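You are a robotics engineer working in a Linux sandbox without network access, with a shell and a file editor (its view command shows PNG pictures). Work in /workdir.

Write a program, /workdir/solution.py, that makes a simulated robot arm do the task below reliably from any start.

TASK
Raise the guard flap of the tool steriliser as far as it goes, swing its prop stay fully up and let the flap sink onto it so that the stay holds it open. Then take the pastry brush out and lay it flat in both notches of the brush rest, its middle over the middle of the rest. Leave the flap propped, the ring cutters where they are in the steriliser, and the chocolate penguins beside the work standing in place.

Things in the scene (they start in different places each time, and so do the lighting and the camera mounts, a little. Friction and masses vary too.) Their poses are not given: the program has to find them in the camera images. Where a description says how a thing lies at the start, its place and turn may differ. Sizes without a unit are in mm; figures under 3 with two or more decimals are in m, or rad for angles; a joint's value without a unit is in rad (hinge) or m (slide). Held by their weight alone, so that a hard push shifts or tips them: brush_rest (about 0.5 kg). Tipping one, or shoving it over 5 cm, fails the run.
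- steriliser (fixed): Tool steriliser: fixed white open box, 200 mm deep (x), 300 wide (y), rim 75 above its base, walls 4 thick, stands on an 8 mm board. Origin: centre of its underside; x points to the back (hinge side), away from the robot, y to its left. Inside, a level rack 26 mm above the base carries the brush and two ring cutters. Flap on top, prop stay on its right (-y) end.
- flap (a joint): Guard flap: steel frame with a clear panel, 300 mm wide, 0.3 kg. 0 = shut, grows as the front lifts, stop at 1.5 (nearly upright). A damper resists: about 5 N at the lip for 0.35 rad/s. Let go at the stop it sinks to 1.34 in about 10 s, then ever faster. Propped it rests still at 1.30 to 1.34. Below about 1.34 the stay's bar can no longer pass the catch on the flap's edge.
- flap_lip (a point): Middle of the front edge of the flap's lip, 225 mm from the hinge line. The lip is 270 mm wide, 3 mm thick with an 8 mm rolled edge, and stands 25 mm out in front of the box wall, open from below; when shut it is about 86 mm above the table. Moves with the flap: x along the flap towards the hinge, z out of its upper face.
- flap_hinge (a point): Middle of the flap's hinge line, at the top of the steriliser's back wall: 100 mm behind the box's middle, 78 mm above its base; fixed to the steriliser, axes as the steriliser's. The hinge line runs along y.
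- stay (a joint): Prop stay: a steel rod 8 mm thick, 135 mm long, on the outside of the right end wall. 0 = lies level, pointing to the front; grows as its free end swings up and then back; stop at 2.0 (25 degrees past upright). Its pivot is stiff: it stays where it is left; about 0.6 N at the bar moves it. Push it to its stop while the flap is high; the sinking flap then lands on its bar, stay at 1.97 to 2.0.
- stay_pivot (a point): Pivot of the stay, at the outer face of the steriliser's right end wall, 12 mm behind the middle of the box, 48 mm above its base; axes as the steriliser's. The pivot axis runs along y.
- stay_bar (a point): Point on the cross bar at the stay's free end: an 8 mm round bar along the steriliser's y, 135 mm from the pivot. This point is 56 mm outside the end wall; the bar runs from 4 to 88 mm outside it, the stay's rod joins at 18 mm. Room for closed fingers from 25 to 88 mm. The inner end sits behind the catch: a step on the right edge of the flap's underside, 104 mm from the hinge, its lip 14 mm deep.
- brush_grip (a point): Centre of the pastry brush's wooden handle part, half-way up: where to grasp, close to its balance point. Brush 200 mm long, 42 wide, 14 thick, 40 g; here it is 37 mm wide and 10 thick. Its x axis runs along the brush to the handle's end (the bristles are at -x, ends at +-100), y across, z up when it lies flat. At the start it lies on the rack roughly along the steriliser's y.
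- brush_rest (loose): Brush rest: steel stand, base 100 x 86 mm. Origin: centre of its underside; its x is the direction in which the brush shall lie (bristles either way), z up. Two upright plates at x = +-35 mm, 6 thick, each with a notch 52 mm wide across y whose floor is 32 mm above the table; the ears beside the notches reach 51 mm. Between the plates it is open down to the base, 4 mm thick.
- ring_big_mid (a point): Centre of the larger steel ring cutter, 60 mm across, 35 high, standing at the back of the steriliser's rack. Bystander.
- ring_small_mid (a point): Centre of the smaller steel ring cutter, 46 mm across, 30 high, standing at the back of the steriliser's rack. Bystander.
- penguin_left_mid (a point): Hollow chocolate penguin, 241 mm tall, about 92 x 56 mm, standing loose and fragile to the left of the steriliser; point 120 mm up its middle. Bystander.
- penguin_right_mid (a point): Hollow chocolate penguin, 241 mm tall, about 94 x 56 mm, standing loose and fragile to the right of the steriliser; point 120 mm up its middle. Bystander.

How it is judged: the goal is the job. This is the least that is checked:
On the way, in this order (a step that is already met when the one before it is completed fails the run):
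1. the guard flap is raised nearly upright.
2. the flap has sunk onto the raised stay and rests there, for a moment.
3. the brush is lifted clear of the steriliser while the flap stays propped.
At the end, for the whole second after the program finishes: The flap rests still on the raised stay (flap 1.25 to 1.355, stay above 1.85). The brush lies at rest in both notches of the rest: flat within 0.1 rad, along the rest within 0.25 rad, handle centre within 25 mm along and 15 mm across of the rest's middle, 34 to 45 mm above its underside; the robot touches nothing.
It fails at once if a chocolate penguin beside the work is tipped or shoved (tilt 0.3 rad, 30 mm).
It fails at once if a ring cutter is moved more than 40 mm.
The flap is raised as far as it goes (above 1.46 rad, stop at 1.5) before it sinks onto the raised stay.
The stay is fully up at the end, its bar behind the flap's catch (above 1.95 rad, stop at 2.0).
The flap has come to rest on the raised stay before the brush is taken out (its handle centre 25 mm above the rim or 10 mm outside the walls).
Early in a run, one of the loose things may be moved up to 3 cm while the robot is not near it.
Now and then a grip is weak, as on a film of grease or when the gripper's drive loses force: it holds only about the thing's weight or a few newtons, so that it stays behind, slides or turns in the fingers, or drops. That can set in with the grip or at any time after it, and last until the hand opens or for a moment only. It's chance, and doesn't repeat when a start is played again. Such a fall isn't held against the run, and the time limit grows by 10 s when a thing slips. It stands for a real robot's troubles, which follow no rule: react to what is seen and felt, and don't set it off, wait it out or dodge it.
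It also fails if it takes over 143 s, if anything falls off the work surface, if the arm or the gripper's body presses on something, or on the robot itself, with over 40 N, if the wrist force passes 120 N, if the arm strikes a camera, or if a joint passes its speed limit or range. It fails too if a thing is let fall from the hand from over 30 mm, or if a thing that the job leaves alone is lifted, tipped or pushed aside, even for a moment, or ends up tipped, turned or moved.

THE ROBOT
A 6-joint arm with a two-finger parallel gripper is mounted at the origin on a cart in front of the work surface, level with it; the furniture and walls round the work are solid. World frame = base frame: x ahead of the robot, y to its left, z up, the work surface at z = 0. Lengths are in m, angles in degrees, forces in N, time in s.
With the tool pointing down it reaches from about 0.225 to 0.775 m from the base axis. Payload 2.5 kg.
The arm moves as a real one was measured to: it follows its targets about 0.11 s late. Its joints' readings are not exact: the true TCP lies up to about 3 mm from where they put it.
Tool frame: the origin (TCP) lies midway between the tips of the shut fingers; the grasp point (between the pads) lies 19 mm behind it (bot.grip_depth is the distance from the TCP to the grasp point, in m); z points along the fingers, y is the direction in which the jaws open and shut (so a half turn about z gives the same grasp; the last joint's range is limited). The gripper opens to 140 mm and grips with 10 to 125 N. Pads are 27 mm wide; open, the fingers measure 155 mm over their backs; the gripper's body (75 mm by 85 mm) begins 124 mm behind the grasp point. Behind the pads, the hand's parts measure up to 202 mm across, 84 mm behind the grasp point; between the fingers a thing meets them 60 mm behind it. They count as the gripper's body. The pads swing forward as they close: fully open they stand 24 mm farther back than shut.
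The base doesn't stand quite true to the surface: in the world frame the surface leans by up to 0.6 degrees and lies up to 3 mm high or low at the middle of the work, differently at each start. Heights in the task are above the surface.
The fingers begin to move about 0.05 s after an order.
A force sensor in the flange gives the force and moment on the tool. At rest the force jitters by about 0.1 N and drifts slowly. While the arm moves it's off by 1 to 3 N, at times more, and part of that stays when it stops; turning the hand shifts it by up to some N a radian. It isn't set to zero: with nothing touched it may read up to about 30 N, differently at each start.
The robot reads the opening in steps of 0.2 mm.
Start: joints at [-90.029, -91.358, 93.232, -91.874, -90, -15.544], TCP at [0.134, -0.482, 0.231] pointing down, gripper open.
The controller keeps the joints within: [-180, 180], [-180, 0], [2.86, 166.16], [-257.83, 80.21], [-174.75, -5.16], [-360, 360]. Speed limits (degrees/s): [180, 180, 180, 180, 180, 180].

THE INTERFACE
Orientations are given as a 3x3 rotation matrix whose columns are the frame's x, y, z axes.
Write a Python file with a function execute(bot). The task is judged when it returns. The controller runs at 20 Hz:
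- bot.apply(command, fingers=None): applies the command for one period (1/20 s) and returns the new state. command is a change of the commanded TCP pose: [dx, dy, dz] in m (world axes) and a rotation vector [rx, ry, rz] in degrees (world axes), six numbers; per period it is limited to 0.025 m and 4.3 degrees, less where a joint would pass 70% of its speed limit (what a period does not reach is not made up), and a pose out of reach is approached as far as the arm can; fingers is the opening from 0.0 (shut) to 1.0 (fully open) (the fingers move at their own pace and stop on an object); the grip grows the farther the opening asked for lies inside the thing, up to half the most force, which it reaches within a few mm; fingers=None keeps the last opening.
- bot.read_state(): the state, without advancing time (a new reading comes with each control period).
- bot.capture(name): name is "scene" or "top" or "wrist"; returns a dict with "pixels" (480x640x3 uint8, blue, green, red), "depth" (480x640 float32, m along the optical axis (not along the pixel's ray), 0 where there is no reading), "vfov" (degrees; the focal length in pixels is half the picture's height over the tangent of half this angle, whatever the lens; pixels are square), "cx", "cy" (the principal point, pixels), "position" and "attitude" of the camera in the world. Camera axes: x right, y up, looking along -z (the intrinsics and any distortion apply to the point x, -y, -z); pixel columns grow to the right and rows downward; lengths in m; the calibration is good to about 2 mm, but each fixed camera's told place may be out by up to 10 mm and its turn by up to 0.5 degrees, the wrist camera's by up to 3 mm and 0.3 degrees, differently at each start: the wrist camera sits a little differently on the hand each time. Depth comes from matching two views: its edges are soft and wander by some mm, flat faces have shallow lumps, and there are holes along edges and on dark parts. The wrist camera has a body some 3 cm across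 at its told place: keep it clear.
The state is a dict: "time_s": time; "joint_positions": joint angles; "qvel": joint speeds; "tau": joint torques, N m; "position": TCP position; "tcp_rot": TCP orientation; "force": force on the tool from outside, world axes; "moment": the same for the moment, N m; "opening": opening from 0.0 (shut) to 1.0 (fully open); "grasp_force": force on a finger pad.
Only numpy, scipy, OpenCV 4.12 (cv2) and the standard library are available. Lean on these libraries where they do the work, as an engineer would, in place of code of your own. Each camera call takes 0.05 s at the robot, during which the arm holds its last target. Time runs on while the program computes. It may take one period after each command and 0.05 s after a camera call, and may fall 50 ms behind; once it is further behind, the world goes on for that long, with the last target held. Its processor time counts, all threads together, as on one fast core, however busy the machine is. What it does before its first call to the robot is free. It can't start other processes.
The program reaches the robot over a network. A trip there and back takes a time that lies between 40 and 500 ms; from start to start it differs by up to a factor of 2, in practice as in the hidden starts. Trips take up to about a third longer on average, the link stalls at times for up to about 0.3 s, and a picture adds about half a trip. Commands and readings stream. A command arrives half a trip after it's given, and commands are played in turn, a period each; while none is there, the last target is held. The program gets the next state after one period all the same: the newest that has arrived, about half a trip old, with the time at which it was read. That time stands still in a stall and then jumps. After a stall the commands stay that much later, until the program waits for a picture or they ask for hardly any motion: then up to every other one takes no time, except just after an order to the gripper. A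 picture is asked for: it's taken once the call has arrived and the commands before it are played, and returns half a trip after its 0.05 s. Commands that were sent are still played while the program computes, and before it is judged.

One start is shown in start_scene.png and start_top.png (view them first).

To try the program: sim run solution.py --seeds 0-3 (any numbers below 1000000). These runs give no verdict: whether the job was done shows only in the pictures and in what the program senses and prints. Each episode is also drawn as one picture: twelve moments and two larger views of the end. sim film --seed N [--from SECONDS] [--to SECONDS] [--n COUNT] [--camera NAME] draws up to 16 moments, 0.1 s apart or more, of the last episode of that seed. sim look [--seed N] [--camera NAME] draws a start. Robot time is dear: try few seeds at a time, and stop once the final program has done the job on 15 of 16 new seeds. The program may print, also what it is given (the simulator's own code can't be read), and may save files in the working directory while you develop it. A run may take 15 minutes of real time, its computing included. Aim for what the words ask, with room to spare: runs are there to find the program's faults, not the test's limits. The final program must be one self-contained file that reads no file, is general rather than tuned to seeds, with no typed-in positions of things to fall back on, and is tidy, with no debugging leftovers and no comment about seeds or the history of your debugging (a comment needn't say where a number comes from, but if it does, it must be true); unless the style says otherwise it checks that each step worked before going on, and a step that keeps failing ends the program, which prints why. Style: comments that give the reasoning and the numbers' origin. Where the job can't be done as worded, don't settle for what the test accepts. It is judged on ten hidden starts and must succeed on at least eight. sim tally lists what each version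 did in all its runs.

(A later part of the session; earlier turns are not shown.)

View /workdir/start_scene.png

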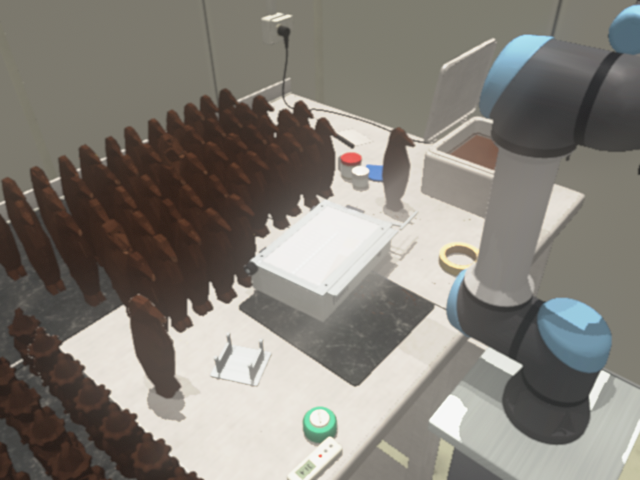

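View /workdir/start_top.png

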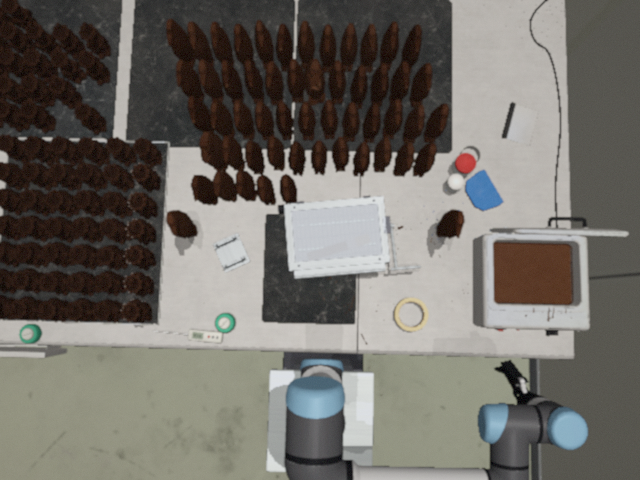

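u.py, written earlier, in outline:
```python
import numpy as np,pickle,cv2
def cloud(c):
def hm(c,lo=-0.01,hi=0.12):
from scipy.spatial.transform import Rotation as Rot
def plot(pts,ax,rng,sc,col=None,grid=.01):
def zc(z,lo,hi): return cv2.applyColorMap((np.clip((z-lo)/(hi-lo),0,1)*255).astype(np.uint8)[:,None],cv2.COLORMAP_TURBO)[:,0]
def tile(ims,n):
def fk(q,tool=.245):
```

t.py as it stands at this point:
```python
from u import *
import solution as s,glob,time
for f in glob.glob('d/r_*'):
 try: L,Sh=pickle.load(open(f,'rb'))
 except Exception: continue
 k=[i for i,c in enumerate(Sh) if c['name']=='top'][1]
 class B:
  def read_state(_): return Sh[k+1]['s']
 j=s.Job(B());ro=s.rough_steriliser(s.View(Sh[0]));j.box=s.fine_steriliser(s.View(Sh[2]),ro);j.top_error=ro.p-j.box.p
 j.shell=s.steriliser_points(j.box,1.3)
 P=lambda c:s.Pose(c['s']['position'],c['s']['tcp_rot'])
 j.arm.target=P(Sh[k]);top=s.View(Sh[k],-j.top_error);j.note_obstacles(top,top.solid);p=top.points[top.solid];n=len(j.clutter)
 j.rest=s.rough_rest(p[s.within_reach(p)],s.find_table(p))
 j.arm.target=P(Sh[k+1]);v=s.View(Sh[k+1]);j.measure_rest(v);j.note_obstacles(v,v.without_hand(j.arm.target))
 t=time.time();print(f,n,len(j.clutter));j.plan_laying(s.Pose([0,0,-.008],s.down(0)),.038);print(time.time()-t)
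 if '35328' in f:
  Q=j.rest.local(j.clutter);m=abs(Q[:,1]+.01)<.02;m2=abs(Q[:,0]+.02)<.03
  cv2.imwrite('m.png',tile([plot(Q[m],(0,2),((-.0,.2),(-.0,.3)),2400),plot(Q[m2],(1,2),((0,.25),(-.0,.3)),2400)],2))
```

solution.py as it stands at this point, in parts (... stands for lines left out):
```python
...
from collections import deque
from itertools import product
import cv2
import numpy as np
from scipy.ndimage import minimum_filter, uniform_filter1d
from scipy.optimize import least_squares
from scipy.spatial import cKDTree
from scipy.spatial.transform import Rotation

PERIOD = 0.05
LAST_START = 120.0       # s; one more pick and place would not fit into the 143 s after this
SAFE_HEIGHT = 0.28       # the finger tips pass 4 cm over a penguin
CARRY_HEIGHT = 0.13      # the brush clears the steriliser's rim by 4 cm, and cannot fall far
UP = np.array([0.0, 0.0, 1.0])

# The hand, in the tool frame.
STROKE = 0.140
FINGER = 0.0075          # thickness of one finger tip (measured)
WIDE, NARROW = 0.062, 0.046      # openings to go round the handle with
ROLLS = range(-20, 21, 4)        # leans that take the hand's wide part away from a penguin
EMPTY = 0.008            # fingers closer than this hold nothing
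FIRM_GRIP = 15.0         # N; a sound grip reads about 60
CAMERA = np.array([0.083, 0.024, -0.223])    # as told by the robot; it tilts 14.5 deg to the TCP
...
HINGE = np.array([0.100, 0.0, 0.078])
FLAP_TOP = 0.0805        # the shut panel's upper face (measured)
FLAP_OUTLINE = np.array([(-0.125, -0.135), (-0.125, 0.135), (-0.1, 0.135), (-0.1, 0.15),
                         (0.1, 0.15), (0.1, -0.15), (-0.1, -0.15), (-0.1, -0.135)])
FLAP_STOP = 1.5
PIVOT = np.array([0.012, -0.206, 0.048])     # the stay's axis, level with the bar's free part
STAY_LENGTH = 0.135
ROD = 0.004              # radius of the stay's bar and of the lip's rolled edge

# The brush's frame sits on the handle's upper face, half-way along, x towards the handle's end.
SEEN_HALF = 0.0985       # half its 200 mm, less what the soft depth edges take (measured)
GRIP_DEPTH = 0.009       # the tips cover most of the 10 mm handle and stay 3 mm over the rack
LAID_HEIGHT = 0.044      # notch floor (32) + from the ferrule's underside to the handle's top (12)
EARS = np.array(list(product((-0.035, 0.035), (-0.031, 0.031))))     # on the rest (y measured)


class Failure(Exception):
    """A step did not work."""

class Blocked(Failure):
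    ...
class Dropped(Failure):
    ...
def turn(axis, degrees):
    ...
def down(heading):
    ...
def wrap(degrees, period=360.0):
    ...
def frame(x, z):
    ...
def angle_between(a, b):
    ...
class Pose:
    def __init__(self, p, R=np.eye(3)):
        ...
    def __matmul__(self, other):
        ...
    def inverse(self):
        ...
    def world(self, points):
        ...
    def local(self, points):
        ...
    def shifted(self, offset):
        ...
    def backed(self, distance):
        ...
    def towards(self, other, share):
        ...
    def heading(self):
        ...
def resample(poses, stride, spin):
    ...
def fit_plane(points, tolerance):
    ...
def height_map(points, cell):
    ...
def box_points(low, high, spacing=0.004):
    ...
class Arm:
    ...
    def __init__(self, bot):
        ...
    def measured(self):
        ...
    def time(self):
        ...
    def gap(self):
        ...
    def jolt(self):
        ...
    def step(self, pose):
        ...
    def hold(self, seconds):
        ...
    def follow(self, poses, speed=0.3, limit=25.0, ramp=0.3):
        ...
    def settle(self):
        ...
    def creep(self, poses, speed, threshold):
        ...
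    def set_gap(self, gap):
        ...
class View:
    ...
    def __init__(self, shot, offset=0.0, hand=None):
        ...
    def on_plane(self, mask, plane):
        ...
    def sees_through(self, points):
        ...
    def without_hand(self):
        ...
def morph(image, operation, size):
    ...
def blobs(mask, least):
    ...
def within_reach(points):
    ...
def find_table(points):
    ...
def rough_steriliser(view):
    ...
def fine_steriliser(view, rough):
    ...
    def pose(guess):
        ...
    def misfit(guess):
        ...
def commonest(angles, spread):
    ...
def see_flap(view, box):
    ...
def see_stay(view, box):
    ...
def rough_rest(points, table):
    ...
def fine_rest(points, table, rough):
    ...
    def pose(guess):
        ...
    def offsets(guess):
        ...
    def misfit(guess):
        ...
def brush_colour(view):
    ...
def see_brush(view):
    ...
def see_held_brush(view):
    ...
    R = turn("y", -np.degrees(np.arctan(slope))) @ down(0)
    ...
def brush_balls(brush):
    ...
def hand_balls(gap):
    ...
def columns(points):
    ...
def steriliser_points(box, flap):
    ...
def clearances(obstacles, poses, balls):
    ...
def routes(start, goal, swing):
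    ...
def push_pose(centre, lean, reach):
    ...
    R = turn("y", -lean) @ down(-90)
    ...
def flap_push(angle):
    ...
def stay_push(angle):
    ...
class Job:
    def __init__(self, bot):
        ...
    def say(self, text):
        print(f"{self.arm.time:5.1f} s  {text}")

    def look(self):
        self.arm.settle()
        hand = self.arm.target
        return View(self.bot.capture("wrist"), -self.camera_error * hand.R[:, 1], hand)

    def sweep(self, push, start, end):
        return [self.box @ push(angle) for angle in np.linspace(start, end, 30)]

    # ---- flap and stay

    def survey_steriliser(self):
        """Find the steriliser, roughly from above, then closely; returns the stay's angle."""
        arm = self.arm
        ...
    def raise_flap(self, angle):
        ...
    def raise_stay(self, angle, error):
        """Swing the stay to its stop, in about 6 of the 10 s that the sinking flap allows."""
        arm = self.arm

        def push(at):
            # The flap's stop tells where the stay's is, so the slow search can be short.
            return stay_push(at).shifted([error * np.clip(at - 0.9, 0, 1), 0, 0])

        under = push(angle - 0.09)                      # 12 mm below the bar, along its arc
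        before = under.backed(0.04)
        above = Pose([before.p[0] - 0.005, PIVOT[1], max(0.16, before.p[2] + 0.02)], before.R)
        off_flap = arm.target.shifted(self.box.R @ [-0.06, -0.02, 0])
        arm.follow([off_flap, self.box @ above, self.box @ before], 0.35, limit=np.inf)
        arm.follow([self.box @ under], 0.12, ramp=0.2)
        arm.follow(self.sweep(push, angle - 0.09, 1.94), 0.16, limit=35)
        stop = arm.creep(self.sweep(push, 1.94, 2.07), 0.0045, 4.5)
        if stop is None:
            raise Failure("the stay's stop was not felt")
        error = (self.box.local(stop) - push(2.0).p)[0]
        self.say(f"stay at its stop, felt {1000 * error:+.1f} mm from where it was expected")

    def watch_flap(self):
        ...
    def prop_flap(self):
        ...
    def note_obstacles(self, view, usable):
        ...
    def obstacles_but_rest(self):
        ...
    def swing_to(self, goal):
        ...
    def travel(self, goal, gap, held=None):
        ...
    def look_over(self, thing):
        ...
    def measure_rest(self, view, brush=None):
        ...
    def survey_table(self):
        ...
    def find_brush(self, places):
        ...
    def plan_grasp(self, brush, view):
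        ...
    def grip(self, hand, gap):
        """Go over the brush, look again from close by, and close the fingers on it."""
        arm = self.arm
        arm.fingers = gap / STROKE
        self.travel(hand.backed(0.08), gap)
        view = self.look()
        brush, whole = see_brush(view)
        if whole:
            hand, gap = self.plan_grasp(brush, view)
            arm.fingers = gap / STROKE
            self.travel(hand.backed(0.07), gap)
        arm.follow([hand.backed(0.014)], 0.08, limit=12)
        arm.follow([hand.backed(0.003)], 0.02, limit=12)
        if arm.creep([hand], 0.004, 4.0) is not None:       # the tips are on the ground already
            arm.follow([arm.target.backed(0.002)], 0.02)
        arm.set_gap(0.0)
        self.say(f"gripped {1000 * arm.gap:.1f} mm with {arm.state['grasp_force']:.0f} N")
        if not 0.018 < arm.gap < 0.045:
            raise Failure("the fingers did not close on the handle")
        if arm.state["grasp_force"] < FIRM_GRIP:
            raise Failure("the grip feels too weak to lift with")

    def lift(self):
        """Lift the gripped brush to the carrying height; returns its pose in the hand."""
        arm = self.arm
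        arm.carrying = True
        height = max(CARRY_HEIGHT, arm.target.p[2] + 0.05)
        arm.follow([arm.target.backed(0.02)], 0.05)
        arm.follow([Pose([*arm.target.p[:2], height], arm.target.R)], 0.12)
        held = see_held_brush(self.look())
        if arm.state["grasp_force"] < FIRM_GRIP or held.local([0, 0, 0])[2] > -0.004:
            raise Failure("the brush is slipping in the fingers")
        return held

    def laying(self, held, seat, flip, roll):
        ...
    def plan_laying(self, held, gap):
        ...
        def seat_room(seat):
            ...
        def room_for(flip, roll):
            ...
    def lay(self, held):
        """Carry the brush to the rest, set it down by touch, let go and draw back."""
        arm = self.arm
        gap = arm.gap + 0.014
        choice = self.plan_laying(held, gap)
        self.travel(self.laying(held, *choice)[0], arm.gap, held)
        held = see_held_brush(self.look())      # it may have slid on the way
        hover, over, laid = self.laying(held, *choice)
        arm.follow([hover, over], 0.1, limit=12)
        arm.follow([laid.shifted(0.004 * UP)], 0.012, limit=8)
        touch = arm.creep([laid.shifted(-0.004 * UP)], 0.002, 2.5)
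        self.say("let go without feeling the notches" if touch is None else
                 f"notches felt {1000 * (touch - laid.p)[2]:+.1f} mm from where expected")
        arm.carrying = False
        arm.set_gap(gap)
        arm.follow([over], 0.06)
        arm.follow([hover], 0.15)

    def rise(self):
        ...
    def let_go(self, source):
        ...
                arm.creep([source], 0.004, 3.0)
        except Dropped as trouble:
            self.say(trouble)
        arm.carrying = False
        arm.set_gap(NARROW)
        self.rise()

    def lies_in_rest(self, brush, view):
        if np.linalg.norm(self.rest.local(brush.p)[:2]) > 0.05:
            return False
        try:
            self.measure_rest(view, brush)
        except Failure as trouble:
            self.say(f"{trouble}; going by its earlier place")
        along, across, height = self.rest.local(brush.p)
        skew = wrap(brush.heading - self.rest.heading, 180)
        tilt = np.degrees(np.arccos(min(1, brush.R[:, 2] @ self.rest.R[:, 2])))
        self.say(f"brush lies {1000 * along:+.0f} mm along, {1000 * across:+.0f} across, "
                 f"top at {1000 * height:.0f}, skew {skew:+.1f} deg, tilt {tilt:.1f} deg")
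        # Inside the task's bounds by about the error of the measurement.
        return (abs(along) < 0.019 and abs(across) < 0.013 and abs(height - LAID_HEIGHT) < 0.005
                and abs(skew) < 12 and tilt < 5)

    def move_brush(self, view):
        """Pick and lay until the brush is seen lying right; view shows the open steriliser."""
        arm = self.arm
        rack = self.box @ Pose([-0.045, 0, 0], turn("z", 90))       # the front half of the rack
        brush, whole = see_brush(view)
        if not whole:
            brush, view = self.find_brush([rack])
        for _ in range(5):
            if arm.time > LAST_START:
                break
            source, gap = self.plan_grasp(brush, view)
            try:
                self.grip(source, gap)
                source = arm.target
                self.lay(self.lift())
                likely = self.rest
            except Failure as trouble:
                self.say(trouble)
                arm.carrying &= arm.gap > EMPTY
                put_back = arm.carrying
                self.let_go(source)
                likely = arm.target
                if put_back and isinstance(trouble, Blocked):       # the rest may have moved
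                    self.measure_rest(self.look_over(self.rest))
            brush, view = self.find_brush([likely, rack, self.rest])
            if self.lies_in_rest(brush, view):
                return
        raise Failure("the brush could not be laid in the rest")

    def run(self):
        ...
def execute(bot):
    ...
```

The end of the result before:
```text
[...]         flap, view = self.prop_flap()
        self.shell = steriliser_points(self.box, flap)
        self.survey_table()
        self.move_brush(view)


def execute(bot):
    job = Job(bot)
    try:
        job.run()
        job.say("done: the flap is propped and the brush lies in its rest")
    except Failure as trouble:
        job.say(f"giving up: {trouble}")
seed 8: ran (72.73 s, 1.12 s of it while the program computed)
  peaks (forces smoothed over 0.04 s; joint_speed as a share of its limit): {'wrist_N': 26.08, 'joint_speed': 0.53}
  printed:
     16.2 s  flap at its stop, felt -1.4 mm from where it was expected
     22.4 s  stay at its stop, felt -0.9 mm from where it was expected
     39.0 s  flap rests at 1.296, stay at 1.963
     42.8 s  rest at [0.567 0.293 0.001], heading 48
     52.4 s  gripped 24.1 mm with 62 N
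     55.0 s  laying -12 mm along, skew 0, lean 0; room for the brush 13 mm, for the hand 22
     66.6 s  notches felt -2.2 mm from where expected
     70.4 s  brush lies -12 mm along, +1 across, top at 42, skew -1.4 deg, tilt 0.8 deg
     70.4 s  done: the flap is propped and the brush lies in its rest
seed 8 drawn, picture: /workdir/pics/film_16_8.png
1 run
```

```bash
cd /workdir; python3 - <<'E'
s=open('solution.py').read()
a="        arm.follow([off_flap, self.box"
s=s.replace(a,"        # No force limit here, as on every move out of a contact: the release is a jolt too.\n"+a)
s=s.replace('''    def lies_in_rest(self, brush, view):
''','''    def lies_in_rest(self, brush, view):
        """Measure brush and rest in one picture, so that the camera's errors cancel."""
''')
s=s.replace("""    def sweep(self, push, start, end):
""","""    def sweep(self, push, start, end):
        \"\"\"The world poses of a push from one hinge angle to another.\"\"\"
""")
open('solution.py','w').write(s)
E
sim run solution.py --seeds 100-107
```

```text
seed 100: ran (60.73 s, 0.81 s of it while the program computed)
  peaks (forces smoothed over 0.04 s; joint_speed as a share of its limit): {'wrist_N': 18.0, 'joint_speed': 0.52}
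  printed:
     14.9 s  flap at its stop, felt -2.2 mm from where it was expected
     20.6 s  stay at its stop, felt -1.1 mm from where it was expected
     29.0 s  flap rests at 1.327, stay at 1.990
     32.6 s  rest at [0.431 0.333 0.003], heading 22
     41.5 s  gripped 23.9 mm with 63 N
     43.8 s  laying +0 mm along, skew 0, lean 0; room for the brush 16 mm, for the hand 26
     55.0 s  notches felt -2.5 mm from where expected
     58.7 s  brush lies +2 mm along, -1 across, top at 42, skew -1.1 deg, tilt 1.0 deg
     58.7 s  done: the flap is propped and the brush lies in its rest
seed 101: ran (82.85 s, 1.67 s of it while the program computed)
  peaks (forces smoothed over 0.04 s; joint_speed as a share of its limit): {'wrist_N': 25.45, 'joint_speed': 0.51}
  printed:
     16.0 s  flap at its stop, felt -0.9 mm from where it was expected
     21.6 s  stay at its stop, felt -1.6 mm from where it was expected
     29.2 s  flap rests at 1.330, stay at 1.997
     33.2 s  rest at [ 0.473  0.355 -0.002], heading 36
     42.6 s  gripped 23.9 mm with 63 N
     45.0 s  laying +0 mm along, skew 0, lean 0; room for the brush 40 mm, for the hand 39
     46.2 s  the brush slipped out of the fingers
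     63.1 s  gripped 24.1 mm with 62 N
     65.4 s  laying +0 mm along, skew 0, lean 0; room for the brush 40 mm, for the hand 39
     76.9 s  notches felt -1.3 mm from where expected
     80.6 s  brush lies +1 mm along, +0 across, top at 42, skew +0.7 deg, tilt 0.9 deg
     80.6 s  done: the flap is propped and the brush lies in its rest
seed 102: ran (122.63 s, 2.87 s of it while the program computed)
  peaks (forces smoothed over 0.04 s; joint_speed as a share of its limit): {'wrist_N': 41.53, 'joint_speed': 0.55}
  printed:
    /workdir/solution.py:238: RuntimeWarning: invalid value encountered in divide
      way /= np.linalg.norm(way)
     15.2 s  flap at its stop, felt -1.5 mm from where it was expected
     21.0 s  stay at its stop, felt -1.8 mm from where it was expected
     28.2 s  flap rests at 1.327, stay at 1.986
     32.0 s  rest at [ 0.373  0.364 -0.002], heading 49
     41.5 s  gripped 24.6 mm with 64 N
     43.4 s  the hand ran into something
     64.1 s  gripped 24.6 mm with 64 N
     65.5 s  the hand ran into something
     90.4 s  gripped 24.4 mm with 63 N
     92.3 s  the hand ran into something
    113.7 s  gripped 28.1 mm with 9 N
    113.7 s  the grip feels too weak to lift with
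    120.5 s  giving up: the brush could not be laid in the rest
seed 103: ran (77.57 s, 1.29 s of it while the program computed)
  peaks (forces smoothed over 0.04 s; joint_speed as a share of its limit): {'wrist_N': 30.61, 'joint_speed': 0.52}
  printed:
     16.5 s  flap at its stop, felt -1.0 mm from where it was expected
     23.0 s  stay at its stop, felt -1.2 mm from where it was expected
     40.5 s  flap rests at 1.300, stay at 1.966
     45.4 s  rest at [ 0.49   0.397 -0.002], heading 25
     55.9 s  gripped 24.2 mm with 62 N
     58.4 s  laying +0 mm along, skew 0, lean 0; room for the brush 40 mm, for the hand 40
     71.1 s  notches felt -1.1 mm from where expected
     75.2 s  brush lies +2 mm along, -0 across, top at 42, skew +1.2 deg, tilt 0.9 deg
     75.2 s  done: the flap is propped and the brush lies in its rest
seed 104: ran (72.75 s, 0.88 s of it while the program computed)
  peaks (forces smoothed over 0.04 s; joint_speed as a share of its limit): {'wrist_N': 21.34, 'joint_speed': 0.49}
  printed:
     15.7 s  flap at its stop, felt -1.4 mm from where it was expected
     21.8 s  stay at its stop, felt -1.5 mm from where it was expected
     39.9 s  flap rests at 1.295, stay at 1.956
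     43.8 s  rest at [0.508 0.276 0.002], heading 44
     53.1 s  gripped 24.1 mm with 62 N
     55.6 s  laying +0 mm along, skew 0, lean 0; room for the brush 39 mm, for the hand 40
     66.5 s  notches felt -1.1 mm from where expected
     70.5 s  brush lies +3 mm along, +0 across, top at 43, skew +0.2 deg, tilt 0.9 deg
     70.5 s  done: the flap is propped and the brush lies in its rest
seed 105: ran (68.73 s, 1.03 s of it while the program computed)
  peaks (forces smoothed over 0.04 s; joint_speed as a share of its limit): {'wrist_N': 20.64, 'joint_speed': 0.55}
  printed:
     15.1 s  flap at its stop, felt -1.1 mm from where it was expected
     20.6 s  stay at its stop, felt -2.3 mm from where it was expected
     37.6 s  flap rests at 1.302, stay at 1.964
     41.1 s  rest at [0.514 0.332 0.004], heading 46
     50.1 s  gripped 24.1 mm with 63 N
     52.2 s  laying +0 mm along, skew 0, lean 4; room for the brush 36 mm, for the hand 23
     63.1 s  notches felt -1.5 mm from where expected
     66.8 s  brush lies +2 mm along, +0 across, top at 43, skew +0.5 deg, tilt 1.4 deg
     66.8 s  done: the flap is propped and the brush lies in its rest
seed 106: ran (68.3 s, 0.86 s of it while the program computed)
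  peaks (forces smoothed over 0.04 s; joint_speed as a share of its limit): {'wrist_N': 26.54, 'joint_speed': 0.53}
  printed:
     16.0 s  flap at its stop, felt -0.9 mm from where it was expected
     22.1 s  stay at its stop, felt -2.1 mm from where it was expected
     29.8 s  flap rests at 1.330, stay at 1.994
     33.9 s  rest at [0.486 0.308 0.005], heading 19
     43.8 s  gripped 23.9 mm with 62 N
     46.1 s  laying +0 mm along, skew 0, lean 4; room for the brush 16 mm, for the hand 21
     59.1 s  notches felt -3.3 mm from where expected
     66.0 s  brush lies -0 mm along, -0 across, top at 42, skew -0.1 deg, tilt 1.3 deg
     66.0 s  done: the flap is propped and the brush lies in its rest
seed 107: ran (64.48 s, 0.97 s of it while the program computed)
  peaks (forces smoothed over 0.04 s; joint_speed as a share of its limit): {'wrist_N': 28.87, 'joint_speed': 0.52}
  printed:
     16.4 s  flap at its stop, felt -0.9 mm from where it was expected
     22.1 s  stay at its stop, felt -2.7 mm from where it was expected
     29.8 s  flap rests at 1.326, stay at 1.986
     34.2 s  rest at [ 0.536  0.309 -0.002], heading 28
     44.0 s  gripped 24.2 mm with 64 N
     46.5 s  laying +0 mm along, skew 0, lean 0; room for the brush 14 mm, for the hand 24
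     58.1 s  notches felt -1.0 mm from where expected
     62.1 s  brush lies +2 mm along, +0 across, top at 42, skew +1.1 deg, tilt 0.9 deg
     62.1 s  done: the flap is propped and the brush lies in its rest
seed 100 drawn, picture: /workdir/pics/film_24_100.png
seed 101 drawn, picture: /workdir/pics/film_24_101.png
seed 102 drawn, picture: /workdir/pics/film_24_102.png
seed 103 drawn, picture: /workdir/pics/film_24_103.png
seed 104 drawn, picture: /workdir/pics/film_24_104.png
seed 105 drawn, picture: /workdir/pics/film_24_105.png
seed 106 drawn, picture: /workdir/pics/film_24_106.png
seed 107 drawn, picture: /workdir/pics/film_24_107.png
8 run
```

```bash
cd /workdir; (sed 's/^LAST_START = 120.0/LAST_START = 45.0/' solution.py; cat wrap.txt) > dev.py; sim run dev.py --seeds 102 | tee o.txt; f=$(grep -o 'd/r_[0-9]*.pk' o.txt); python3 -c "
from u import *
import solution as s
L,S=pickle.load(open('$f','rb'))
cv2.imwrite('m.png',np.vstack([trace('$f',37,48),cv2.resize(np.hstack([c['pixels'] for c in S[-3:]]),(1800,450))]))
for l in L[::2]:
  if 39.5<l[2]['time_s']<43.6: print(l[2]['time_s'],l[2]['position'],l[2]['force'],round(l[2]['opening']*140,1),l[2]['grasp_force'])
for c in S[-4:]:
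  b,w=s.see_brush(s.View(c))
  if b: print(b.p,b.heading,w)
"
```

View /workdir/m.png

```text
seed 102: ran (54.68 s, 1.13 s of it while the program computed)
  peaks (forces smoothed over 0.04 s; joint_speed as a share of its limit): {'wrist_N': 44.87, 'joint_speed': 0.55}
  printed:
    /workdir/dev.py:238: RuntimeWarning: invalid value encountered in divide
      way /= np.linalg.norm(way)
     15.3 s  flap at its stop, felt -1.5 mm from where it was expected
     21.0 s  stay at its stop, felt -1.8 mm from where it was expected
     28.2 s  flap rests at 1.327, stay at 1.986
     32.1 s  rest at [ 0.373  0.364 -0.002], heading 49
     41.5 s  gripped 24.6 mm with 64 N
     42.8 s  the hand ran into something
     52.5 s  giving up: the brush could not be laid in the rest
    d/r_37918.pk
seed 102 drawn, picture: /workdir/pics/film_25_102.png
1 run
39.525 [ 0.5146 -0.0102  0.035 ] [10.3447 -7.5672 -1.3153] 61.9 0.0
39.7 [ 0.5146 -0.0102  0.0343] [10.3283 -7.2427 -0.8145] 61.9 0.0
39.7917 [ 0.5146 -0.0102  0.034 ] [10.5392 -7.4769 -0.706 ] 61.9 0.0
39.7917 [ 0.5146 -0.0102  0.034 ] [10.5392 -7.4769 -0.706 ] 61.9 0.0
39.9833 [ 0.5146 -0.0102  0.0333] [10.7062 -7.8454 -1.1257] 61.9 0.0
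40.0667 [ 0.5146 -0.0102  0.033 ] [10.99   -7.5769 -0.904 ] 61.9 0.0
40.2 [ 0.5146 -0.0102  0.0327] [10.7498 -7.8431 -0.8488] 61.9 0.0
40.3 [ 0.5146 -0.0102  0.0324] [10.4759 -7.7785 -1.1033] 61.9 0.0
40.375 [ 0.5146 -0.0102  0.0321] [10.8628 -7.5103 -0.7921] 61.9 0.0
40.4833 [ 0.5146 -0.0102  0.0318] [10.7365 -7.5508 -0.9536] 61.9 0.0
40.575 [ 0.5146 -0.0102  0.0317] [10.5858 -7.3242 -1.2443] 61.9 0.0
40.6583 [ 0.5146 -0.0102  0.0317] [10.5396 -7.4155 -0.8667] 61.9 0.0
40.8 [ 0.5146 -0.0102  0.0317] [10.7786 -7.0942 -0.8835] 61.9 0.0
40.8833 [ 0.5146 -0.0102  0.0317] [10.8218 -7.5713 -0.9208] 61.9 0.0
40.9333 [ 0.5146 -0.0102  0.0317] [10.825  -7.6346 -0.6524] 61.9 0.0
41.0083 [ 0.5146 -0.0102  0.0317] [10.7606 -7.5001 -0.731 ] 61.1 0.0
41.175 [ 0.5147 -0.0106  0.0332] [-8.9619 -6.5188 37.8468] 24.6 63.4175167242438
41.275 [ 0.5146 -0.0106  0.0332] [-7.5746 -7.2279 35.632 ] 24.6 63.708532663476944
41.3833 [ 0.5146 -0.0106  0.0332] [-7.5148 -6.9486 35.3242] 24.6 63.678619189458914
41.4833 [ 0.5146 -0.0106  0.0332] [-7.6441 -7.1556 35.4073] 24.6 63.67865649738633
41.55 [ 0.5146 -0.0106  0.0332] [-7.3199 -7.2788 35.5301] 24.6 63.67929252050999
41.6417 [ 0.5146 -0.0106  0.0332] [-7.1316 -7.27   35.6825] 24.6 63.678152742959355
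41.725 [ 0.5146 -0.0106  0.0332] [-7.4219 -7.1893 35.294 ] 24.6 63.68034082781378
41.8917 [ 0.5146 -0.0106  0.0332] [-6.844  -7.1238 34.0738] 24.6 63.12266445919704
41.9917 [ 0.5146 -0.0106  0.0333] [-5.0571 -7.5093 30.3573] 24.6 61.720390563511955
42.1 [ 0.5146 -0.0106  0.0332] [-7.2453 -7.1534 35.4929] 24.6 63.99183177330997
42.1417 [ 0.5146 -0.0106  0.0332] [-7.3718 -6.957  35.1657] 24.6 64.07334794501367
42.2917 [ 0.5146 -0.0106  0.0332] [-7.3951 -6.9601 35.7381] 24.6 64.093624984489
42.3917 [ 0.5146 -0.0106  0.0332] [-7.4311 -7.2791 35.4446] 24.6 64.09475710053812
42.475 [ 0.5146 -0.0106  0.0332] [-7.2353 -7.2706 35.8182] 24.6 64.09430162038916
42.5583 [ 0.5146 -0.0106  0.0332] [-7.4104 -7.0149 35.6754] 24.6 64.0941673854104
42.7083 [ 0.5146 -0.0106  0.0332] [-7.4846 -7.1539 35.5291] 24.6 64.09732486121356
42.8 [ 0.5146 -0.0106  0.0332] [-7.2856 -6.9479 35.912 ] 24.6 64.09373502534436
42.9083 [ 0.5146 -0.0106  0.0332] [-7.6608 -7.3531 35.6327] 24.6 64.09487964057917
43.0 [ 0.5147 -0.0106  0.0332] [-7.1272 -7.046  35.3944] 24.6 64.09474986394343
43.0667 [ 0.5146 -0.0106  0.0332] [-7.6535 -7.4339 35.6856] 24.6 64.09459838461771
43.1083 [ 0.5146 -0.0106  0.0332] [-7.4648 -7.3549 35.7449] 24.6 64.09603991349286
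43.2833 [ 0.5146 -0.0106  0.0332] [-7.3143 -7.0793 35.5419] 24.6 64.0947384467654
43.4 [ 0.5146 -0.0106  0.0332] [-7.6036 -7.0478 35.7329] 24.6 64.09852093598602
43.5083 [ 0.5146 -0.0106  0.0332] [-7.2732 -7.0912 35.6571] 24.6 64.09672454701649
43.5833 [ 0.5146 -0.0106  0.0332] [-7.27   -7.0488 35.7899] 24.6 64.0955852850675
[ 0.5178 -0.0069  0.042 ] 92.28487685745594 True
[ 0.5155 -0.0101  0.0407] 92.62877555519364 True
[ 0.5173 -0.0071  0.0421] 92.51916260017671 True
[ 0.5134 -0.0131  0.0408] 92.30587175981923 True
```

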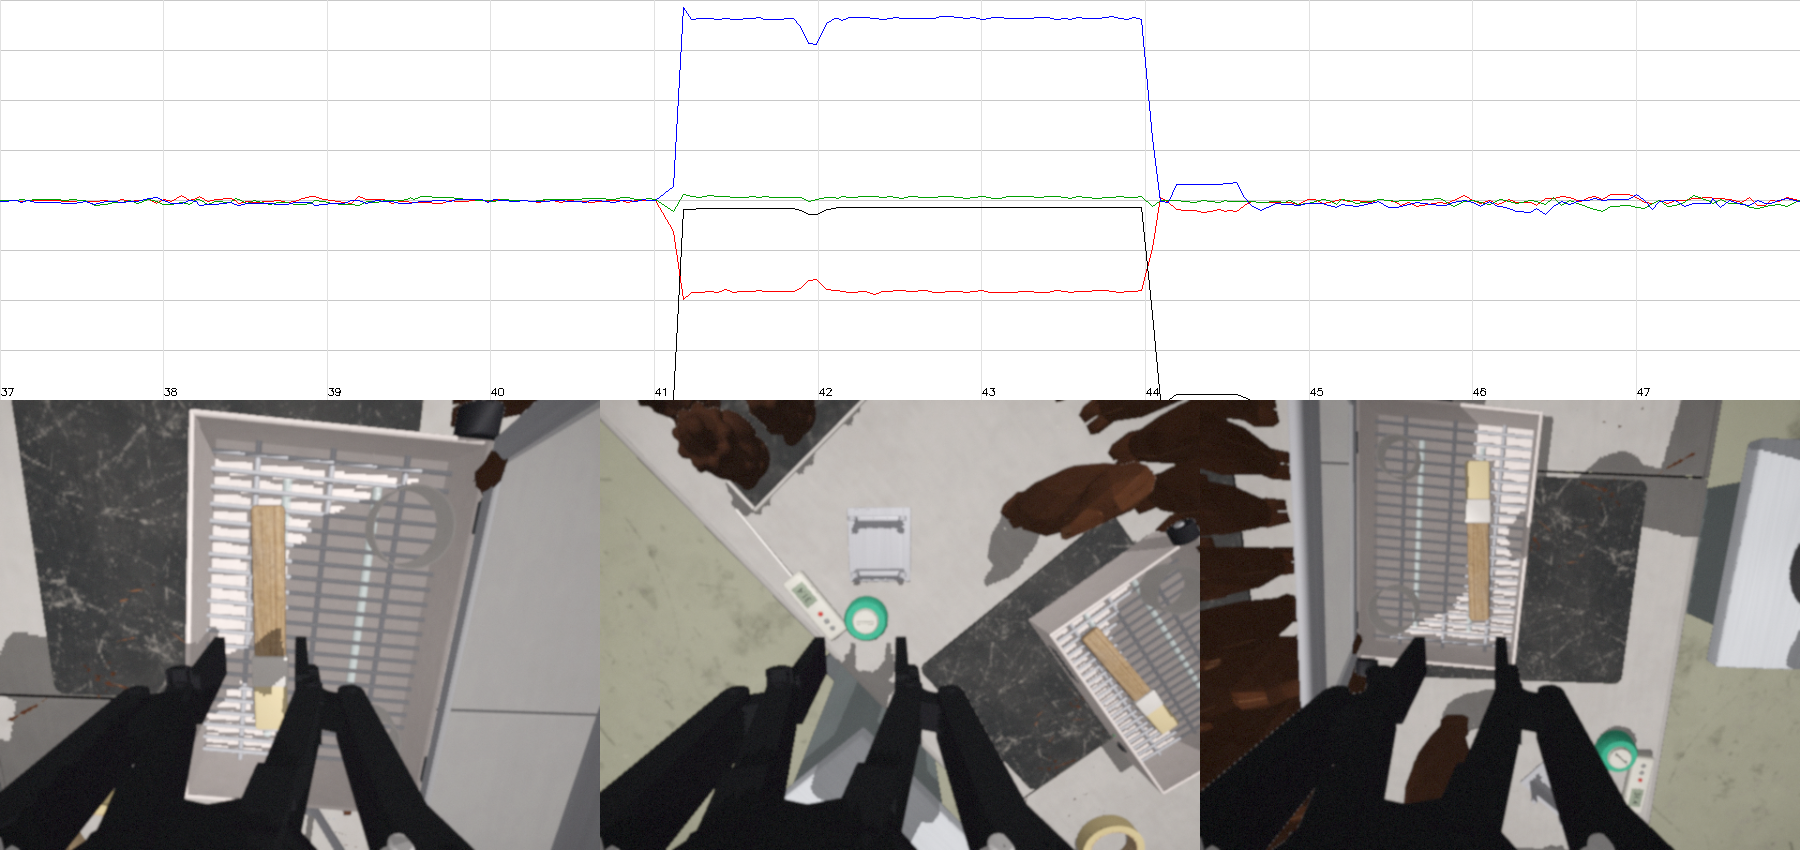

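```bash
cd /workdir; cat > ed.py <<'E'
s=open('solution.py').read()
def rep(a,b,n=1):
    global s
    assert s.count(a)==n,a
    s=s.replace(a,b)
rep("way /= np.linalg.norm(way)","way /= max(np.linalg.norm(way), 1e-9)")
rep("GRIP_DEPTH = 0.009       # the tips cover most of the 10 mm handle and stay 3 mm over the rack",
    "GRIP_DEPTH = 0.008       # the tips cover most of the 10 mm handle and stay 4 mm over the rack")
rep("LAID_HEIGHT = 0.044      # notch floor (32) + from the ferrule's underside to the handle's top (12)",
    "LAID_HEIGHT = 0.043      # of the handle's top: notch floor 32, handle 10, 1 for the thicker ferrule")
rep('''"""Go over the brush, look again from close by, and close the fingers on it."""''',
'''"""Go over the brush, look again from close by, and close the fingers on it.

        Returns how far the tips reach below the handle's top.
        """''')
rep("""        arm.follow([hand.backed(0.003)], 0.02, limit=12)
        if arm.creep([hand], 0.004, 4.0) is not None:       # the tips are on the ground already
            arm.follow([arm.target.backed(0.002)], 0.02)
""","""        arm.follow([hand.backed(0.004)], 0.02, limit=12)
        # The tips swing forward as they close. Nearly closed, they feel the ground beforehand.
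        arm.fingers = 0.038 / STROKE
        if arm.creep([hand], 0.004, 4.0) is not None:
            arm.follow([arm.target.backed(0.002)], 0.02, limit=np.inf)
""")
rep("""too weak to lift with")
""","""too weak to lift with")
        return GRIP_DEPTH + hand.local(arm.target.p)[2]
""")
rep("def lift(self):","def lift(self, depth):")
rep("""[arm.target.backed(0.02)], 0.05)""","""[arm.target.backed(0.02)], 0.05, limit=np.inf)""")
rep("""arm.target.R)], 0.12)""","""arm.target.R)], 0.12, limit=np.inf)""")
rep("""        if arm.state["grasp_force"] < FIRM_GRIP or held.local([0, 0, 0])[2] > -0.004:""",
"""        sunk = depth + held.local([0, 0, 0])[2]
        if arm.state["grasp_force"] < FIRM_GRIP or sunk > 0.004:""")
rep("                self.grip(source, gap)\n","                depth = self.grip(source, gap)\n")
rep("self.lay(self.lift())","self.lay(self.lift(depth))")
rep("laid.shifted(-0.004 * UP)","laid.shifted(-0.005 * UP)")
rep("laid.shifted(0.004 * UP)","laid.shifted(0.005 * UP)")
rep("abs(height - LAID_HEIGHT) < 0.005","abs(height - LAID_HEIGHT) < 0.0045")
open('solution.py','w').write(s)
E
python3 ed.py; awk 'length>100{print FILENAME":"FNR}' solution.py; cat solution.py wrap.txt > dev.py; sim run dev.py --seeds 102;  python3 -c "
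from u import *
cv2.imwrite('m.png',trace('d/r_37918.pk',36,62))"
```

View /workdir/m.png

View /workdir/pics/film_24_101.png

```text
seed 102: ran (139.57 s, 3.79 s of it while the program computed)
  peaks (forces smoothed over 0.04 s; joint_speed as a share of its limit): {'wrist_N': 21.93, 'joint_speed': 0.55}
  printed:
     15.3 s  flap at its stop, felt -1.5 mm from where it was expected
     21.1 s  stay at its stop, felt -1.7 mm from where it was expected
     28.4 s  flap rests at 1.329, stay at 1.987
     32.2 s  rest at [ 0.373  0.364 -0.002], heading 49
     41.9 s  gripped 24.4 mm with 63 N
     44.2 s  laying +0 mm along, skew 6, lean 0; room for the brush -2 mm, for the hand 8
     44.2 s  there is no room at the rest
     68.7 s  gripped 24.4 mm with 64 N
     71.0 s  laying +0 mm along, skew 6, lean 0; room for the brush -2 mm, for the hand 8
     71.0 s  there is no room at the rest
     94.9 s  gripped 24.4 mm with 63 N
     97.3 s  laying +0 mm along, skew 6, lean 0; room for the brush -2 mm, for the hand 8
     97.3 s  there is no room at the rest
    122.1 s  gripped 24.4 mm with 64 N
    124.5 s  laying +0 mm along, skew 6, lean 0; room for the brush -2 mm, for the hand 8
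    124.5 s  there is no room at the rest
    137.4 s  giving up: the brush could not be laid in the rest
    d/r_37918.pk
seed 102 drawn, picture: /workdir/pics/film_26_102.png
1 run
```

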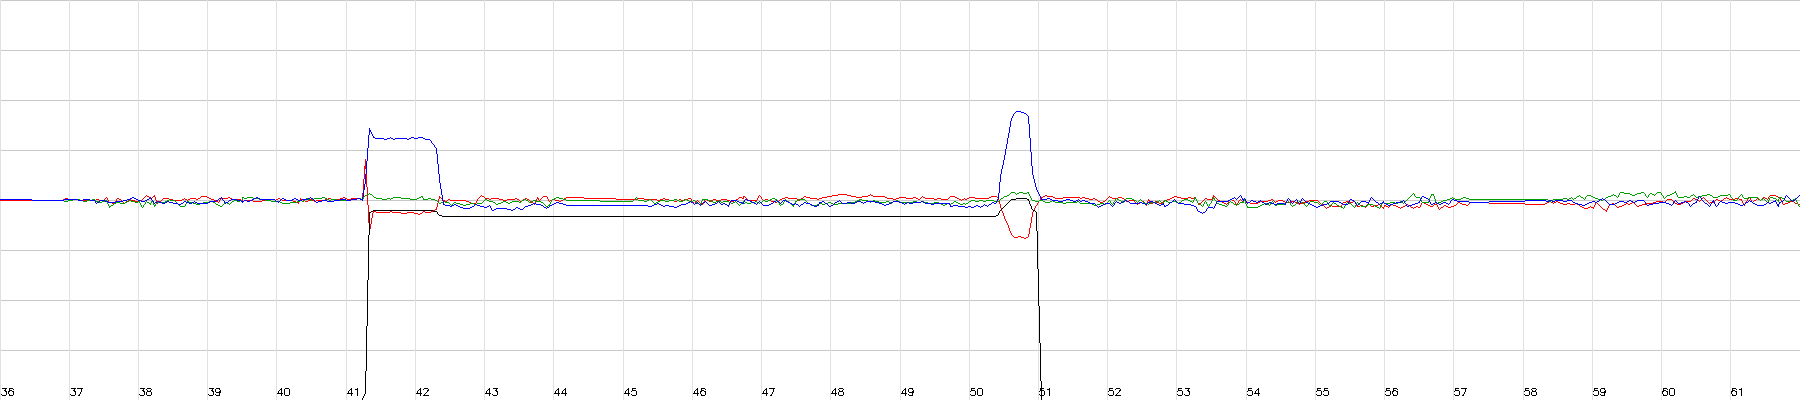

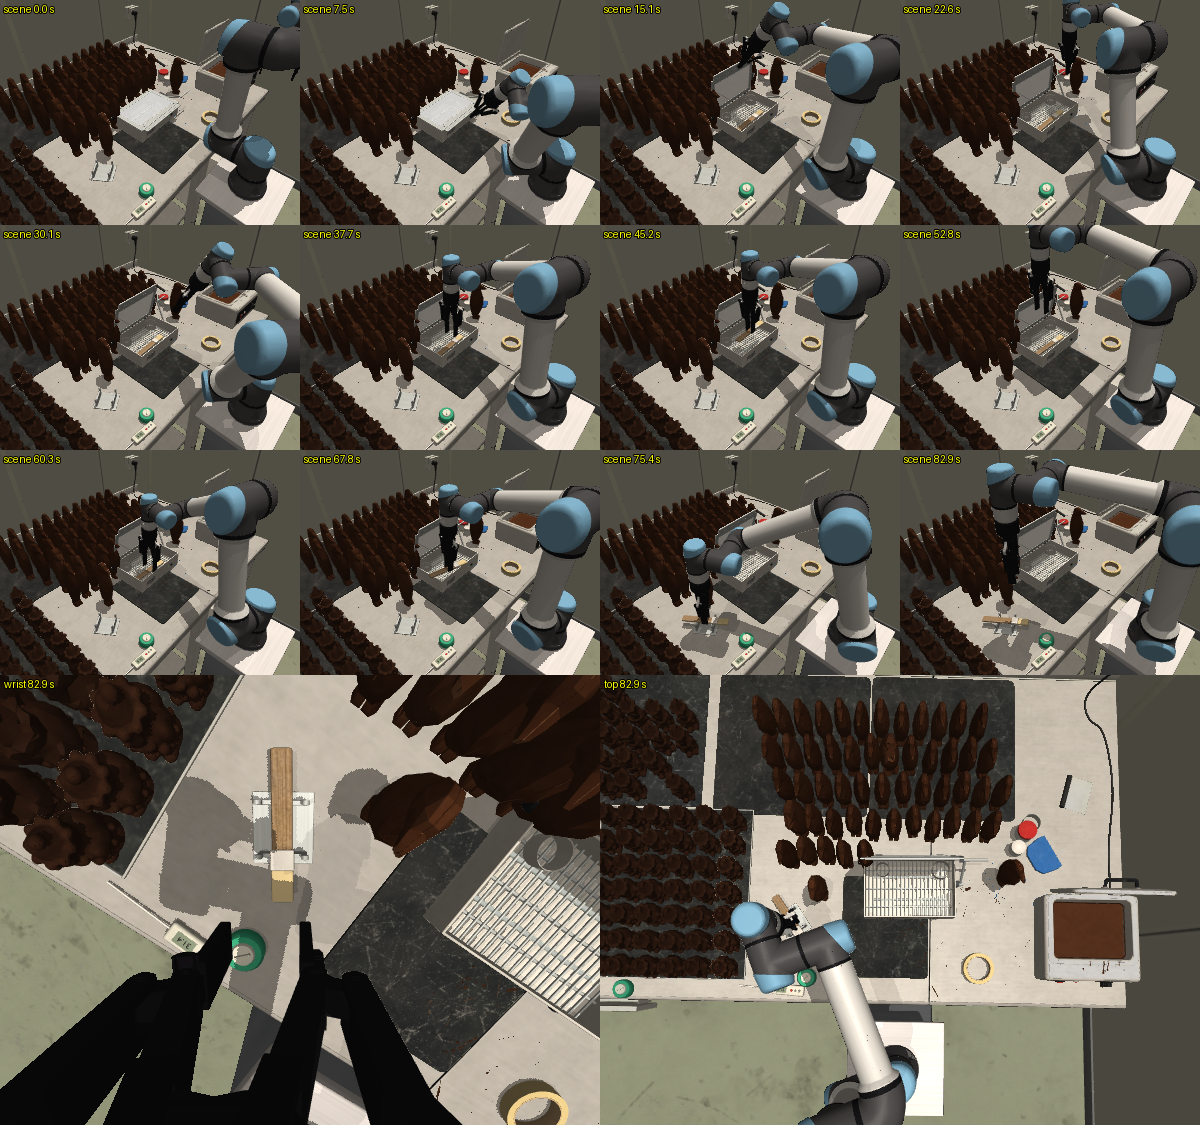

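```bash
cd /workdir; cat > t.py <<'E'
from u import *
import solution as s,glob,time
L,Sh=pickle.load(open('d/r_37918.pk','rb'))
k=[i for i,c in enumerate(Sh) if c['name']=='top'][1]
class B:
  def read_state(_): return Sh[k+1]['s']
j=s.Job(B());ro=s.rough_steriliser(s.View(Sh[0]));j.box=s.fine_steriliser(s.View(Sh[2]),ro);j.top_error=ro.p-j.box.p
j.shell=s.steriliser_points(j.box,1.3)
P=lambda c:s.Pose(c['s']['position'],c['s']['tcp_rot'])
j.arm.target=P(Sh[k]);top=s.View(Sh[k],-j.top_error);j.note_obstacles(top,top.solid);p=top.points[top.solid];n=len(j.clutter)
j.rest=s.rough_rest(p[s.within_reach(p)],s.find_table(p))
j.arm.target=P(Sh[k+1]);v=s.View(Sh[k+1],hand=j.arm.target);j.measure_rest(v);j.note_obstacles(v,v.without_hand())
Q=j.rest.local(j.clutter);m=abs(Q[:,1])<.02
W=j.rest.local(v.points[v.without_hand()]);W=W[(W[:,2]>-.01)&(W[:,2]<.06)];w=abs(W[:,1])<.02
cv2.imwrite('m.png',tile([plot(Q[m],(0,2),((-.16,.06),(-.0,.06)),5000),plot(W[w],(0,2),((-.16,.06),(-.0,.06)),5000),plot(W,(0,1),((-.16,.06),(-.06,.06)),5000,zc(W[:,2],.02,.05))],1))
E
python3 t.py
```

View /workdir/m.png

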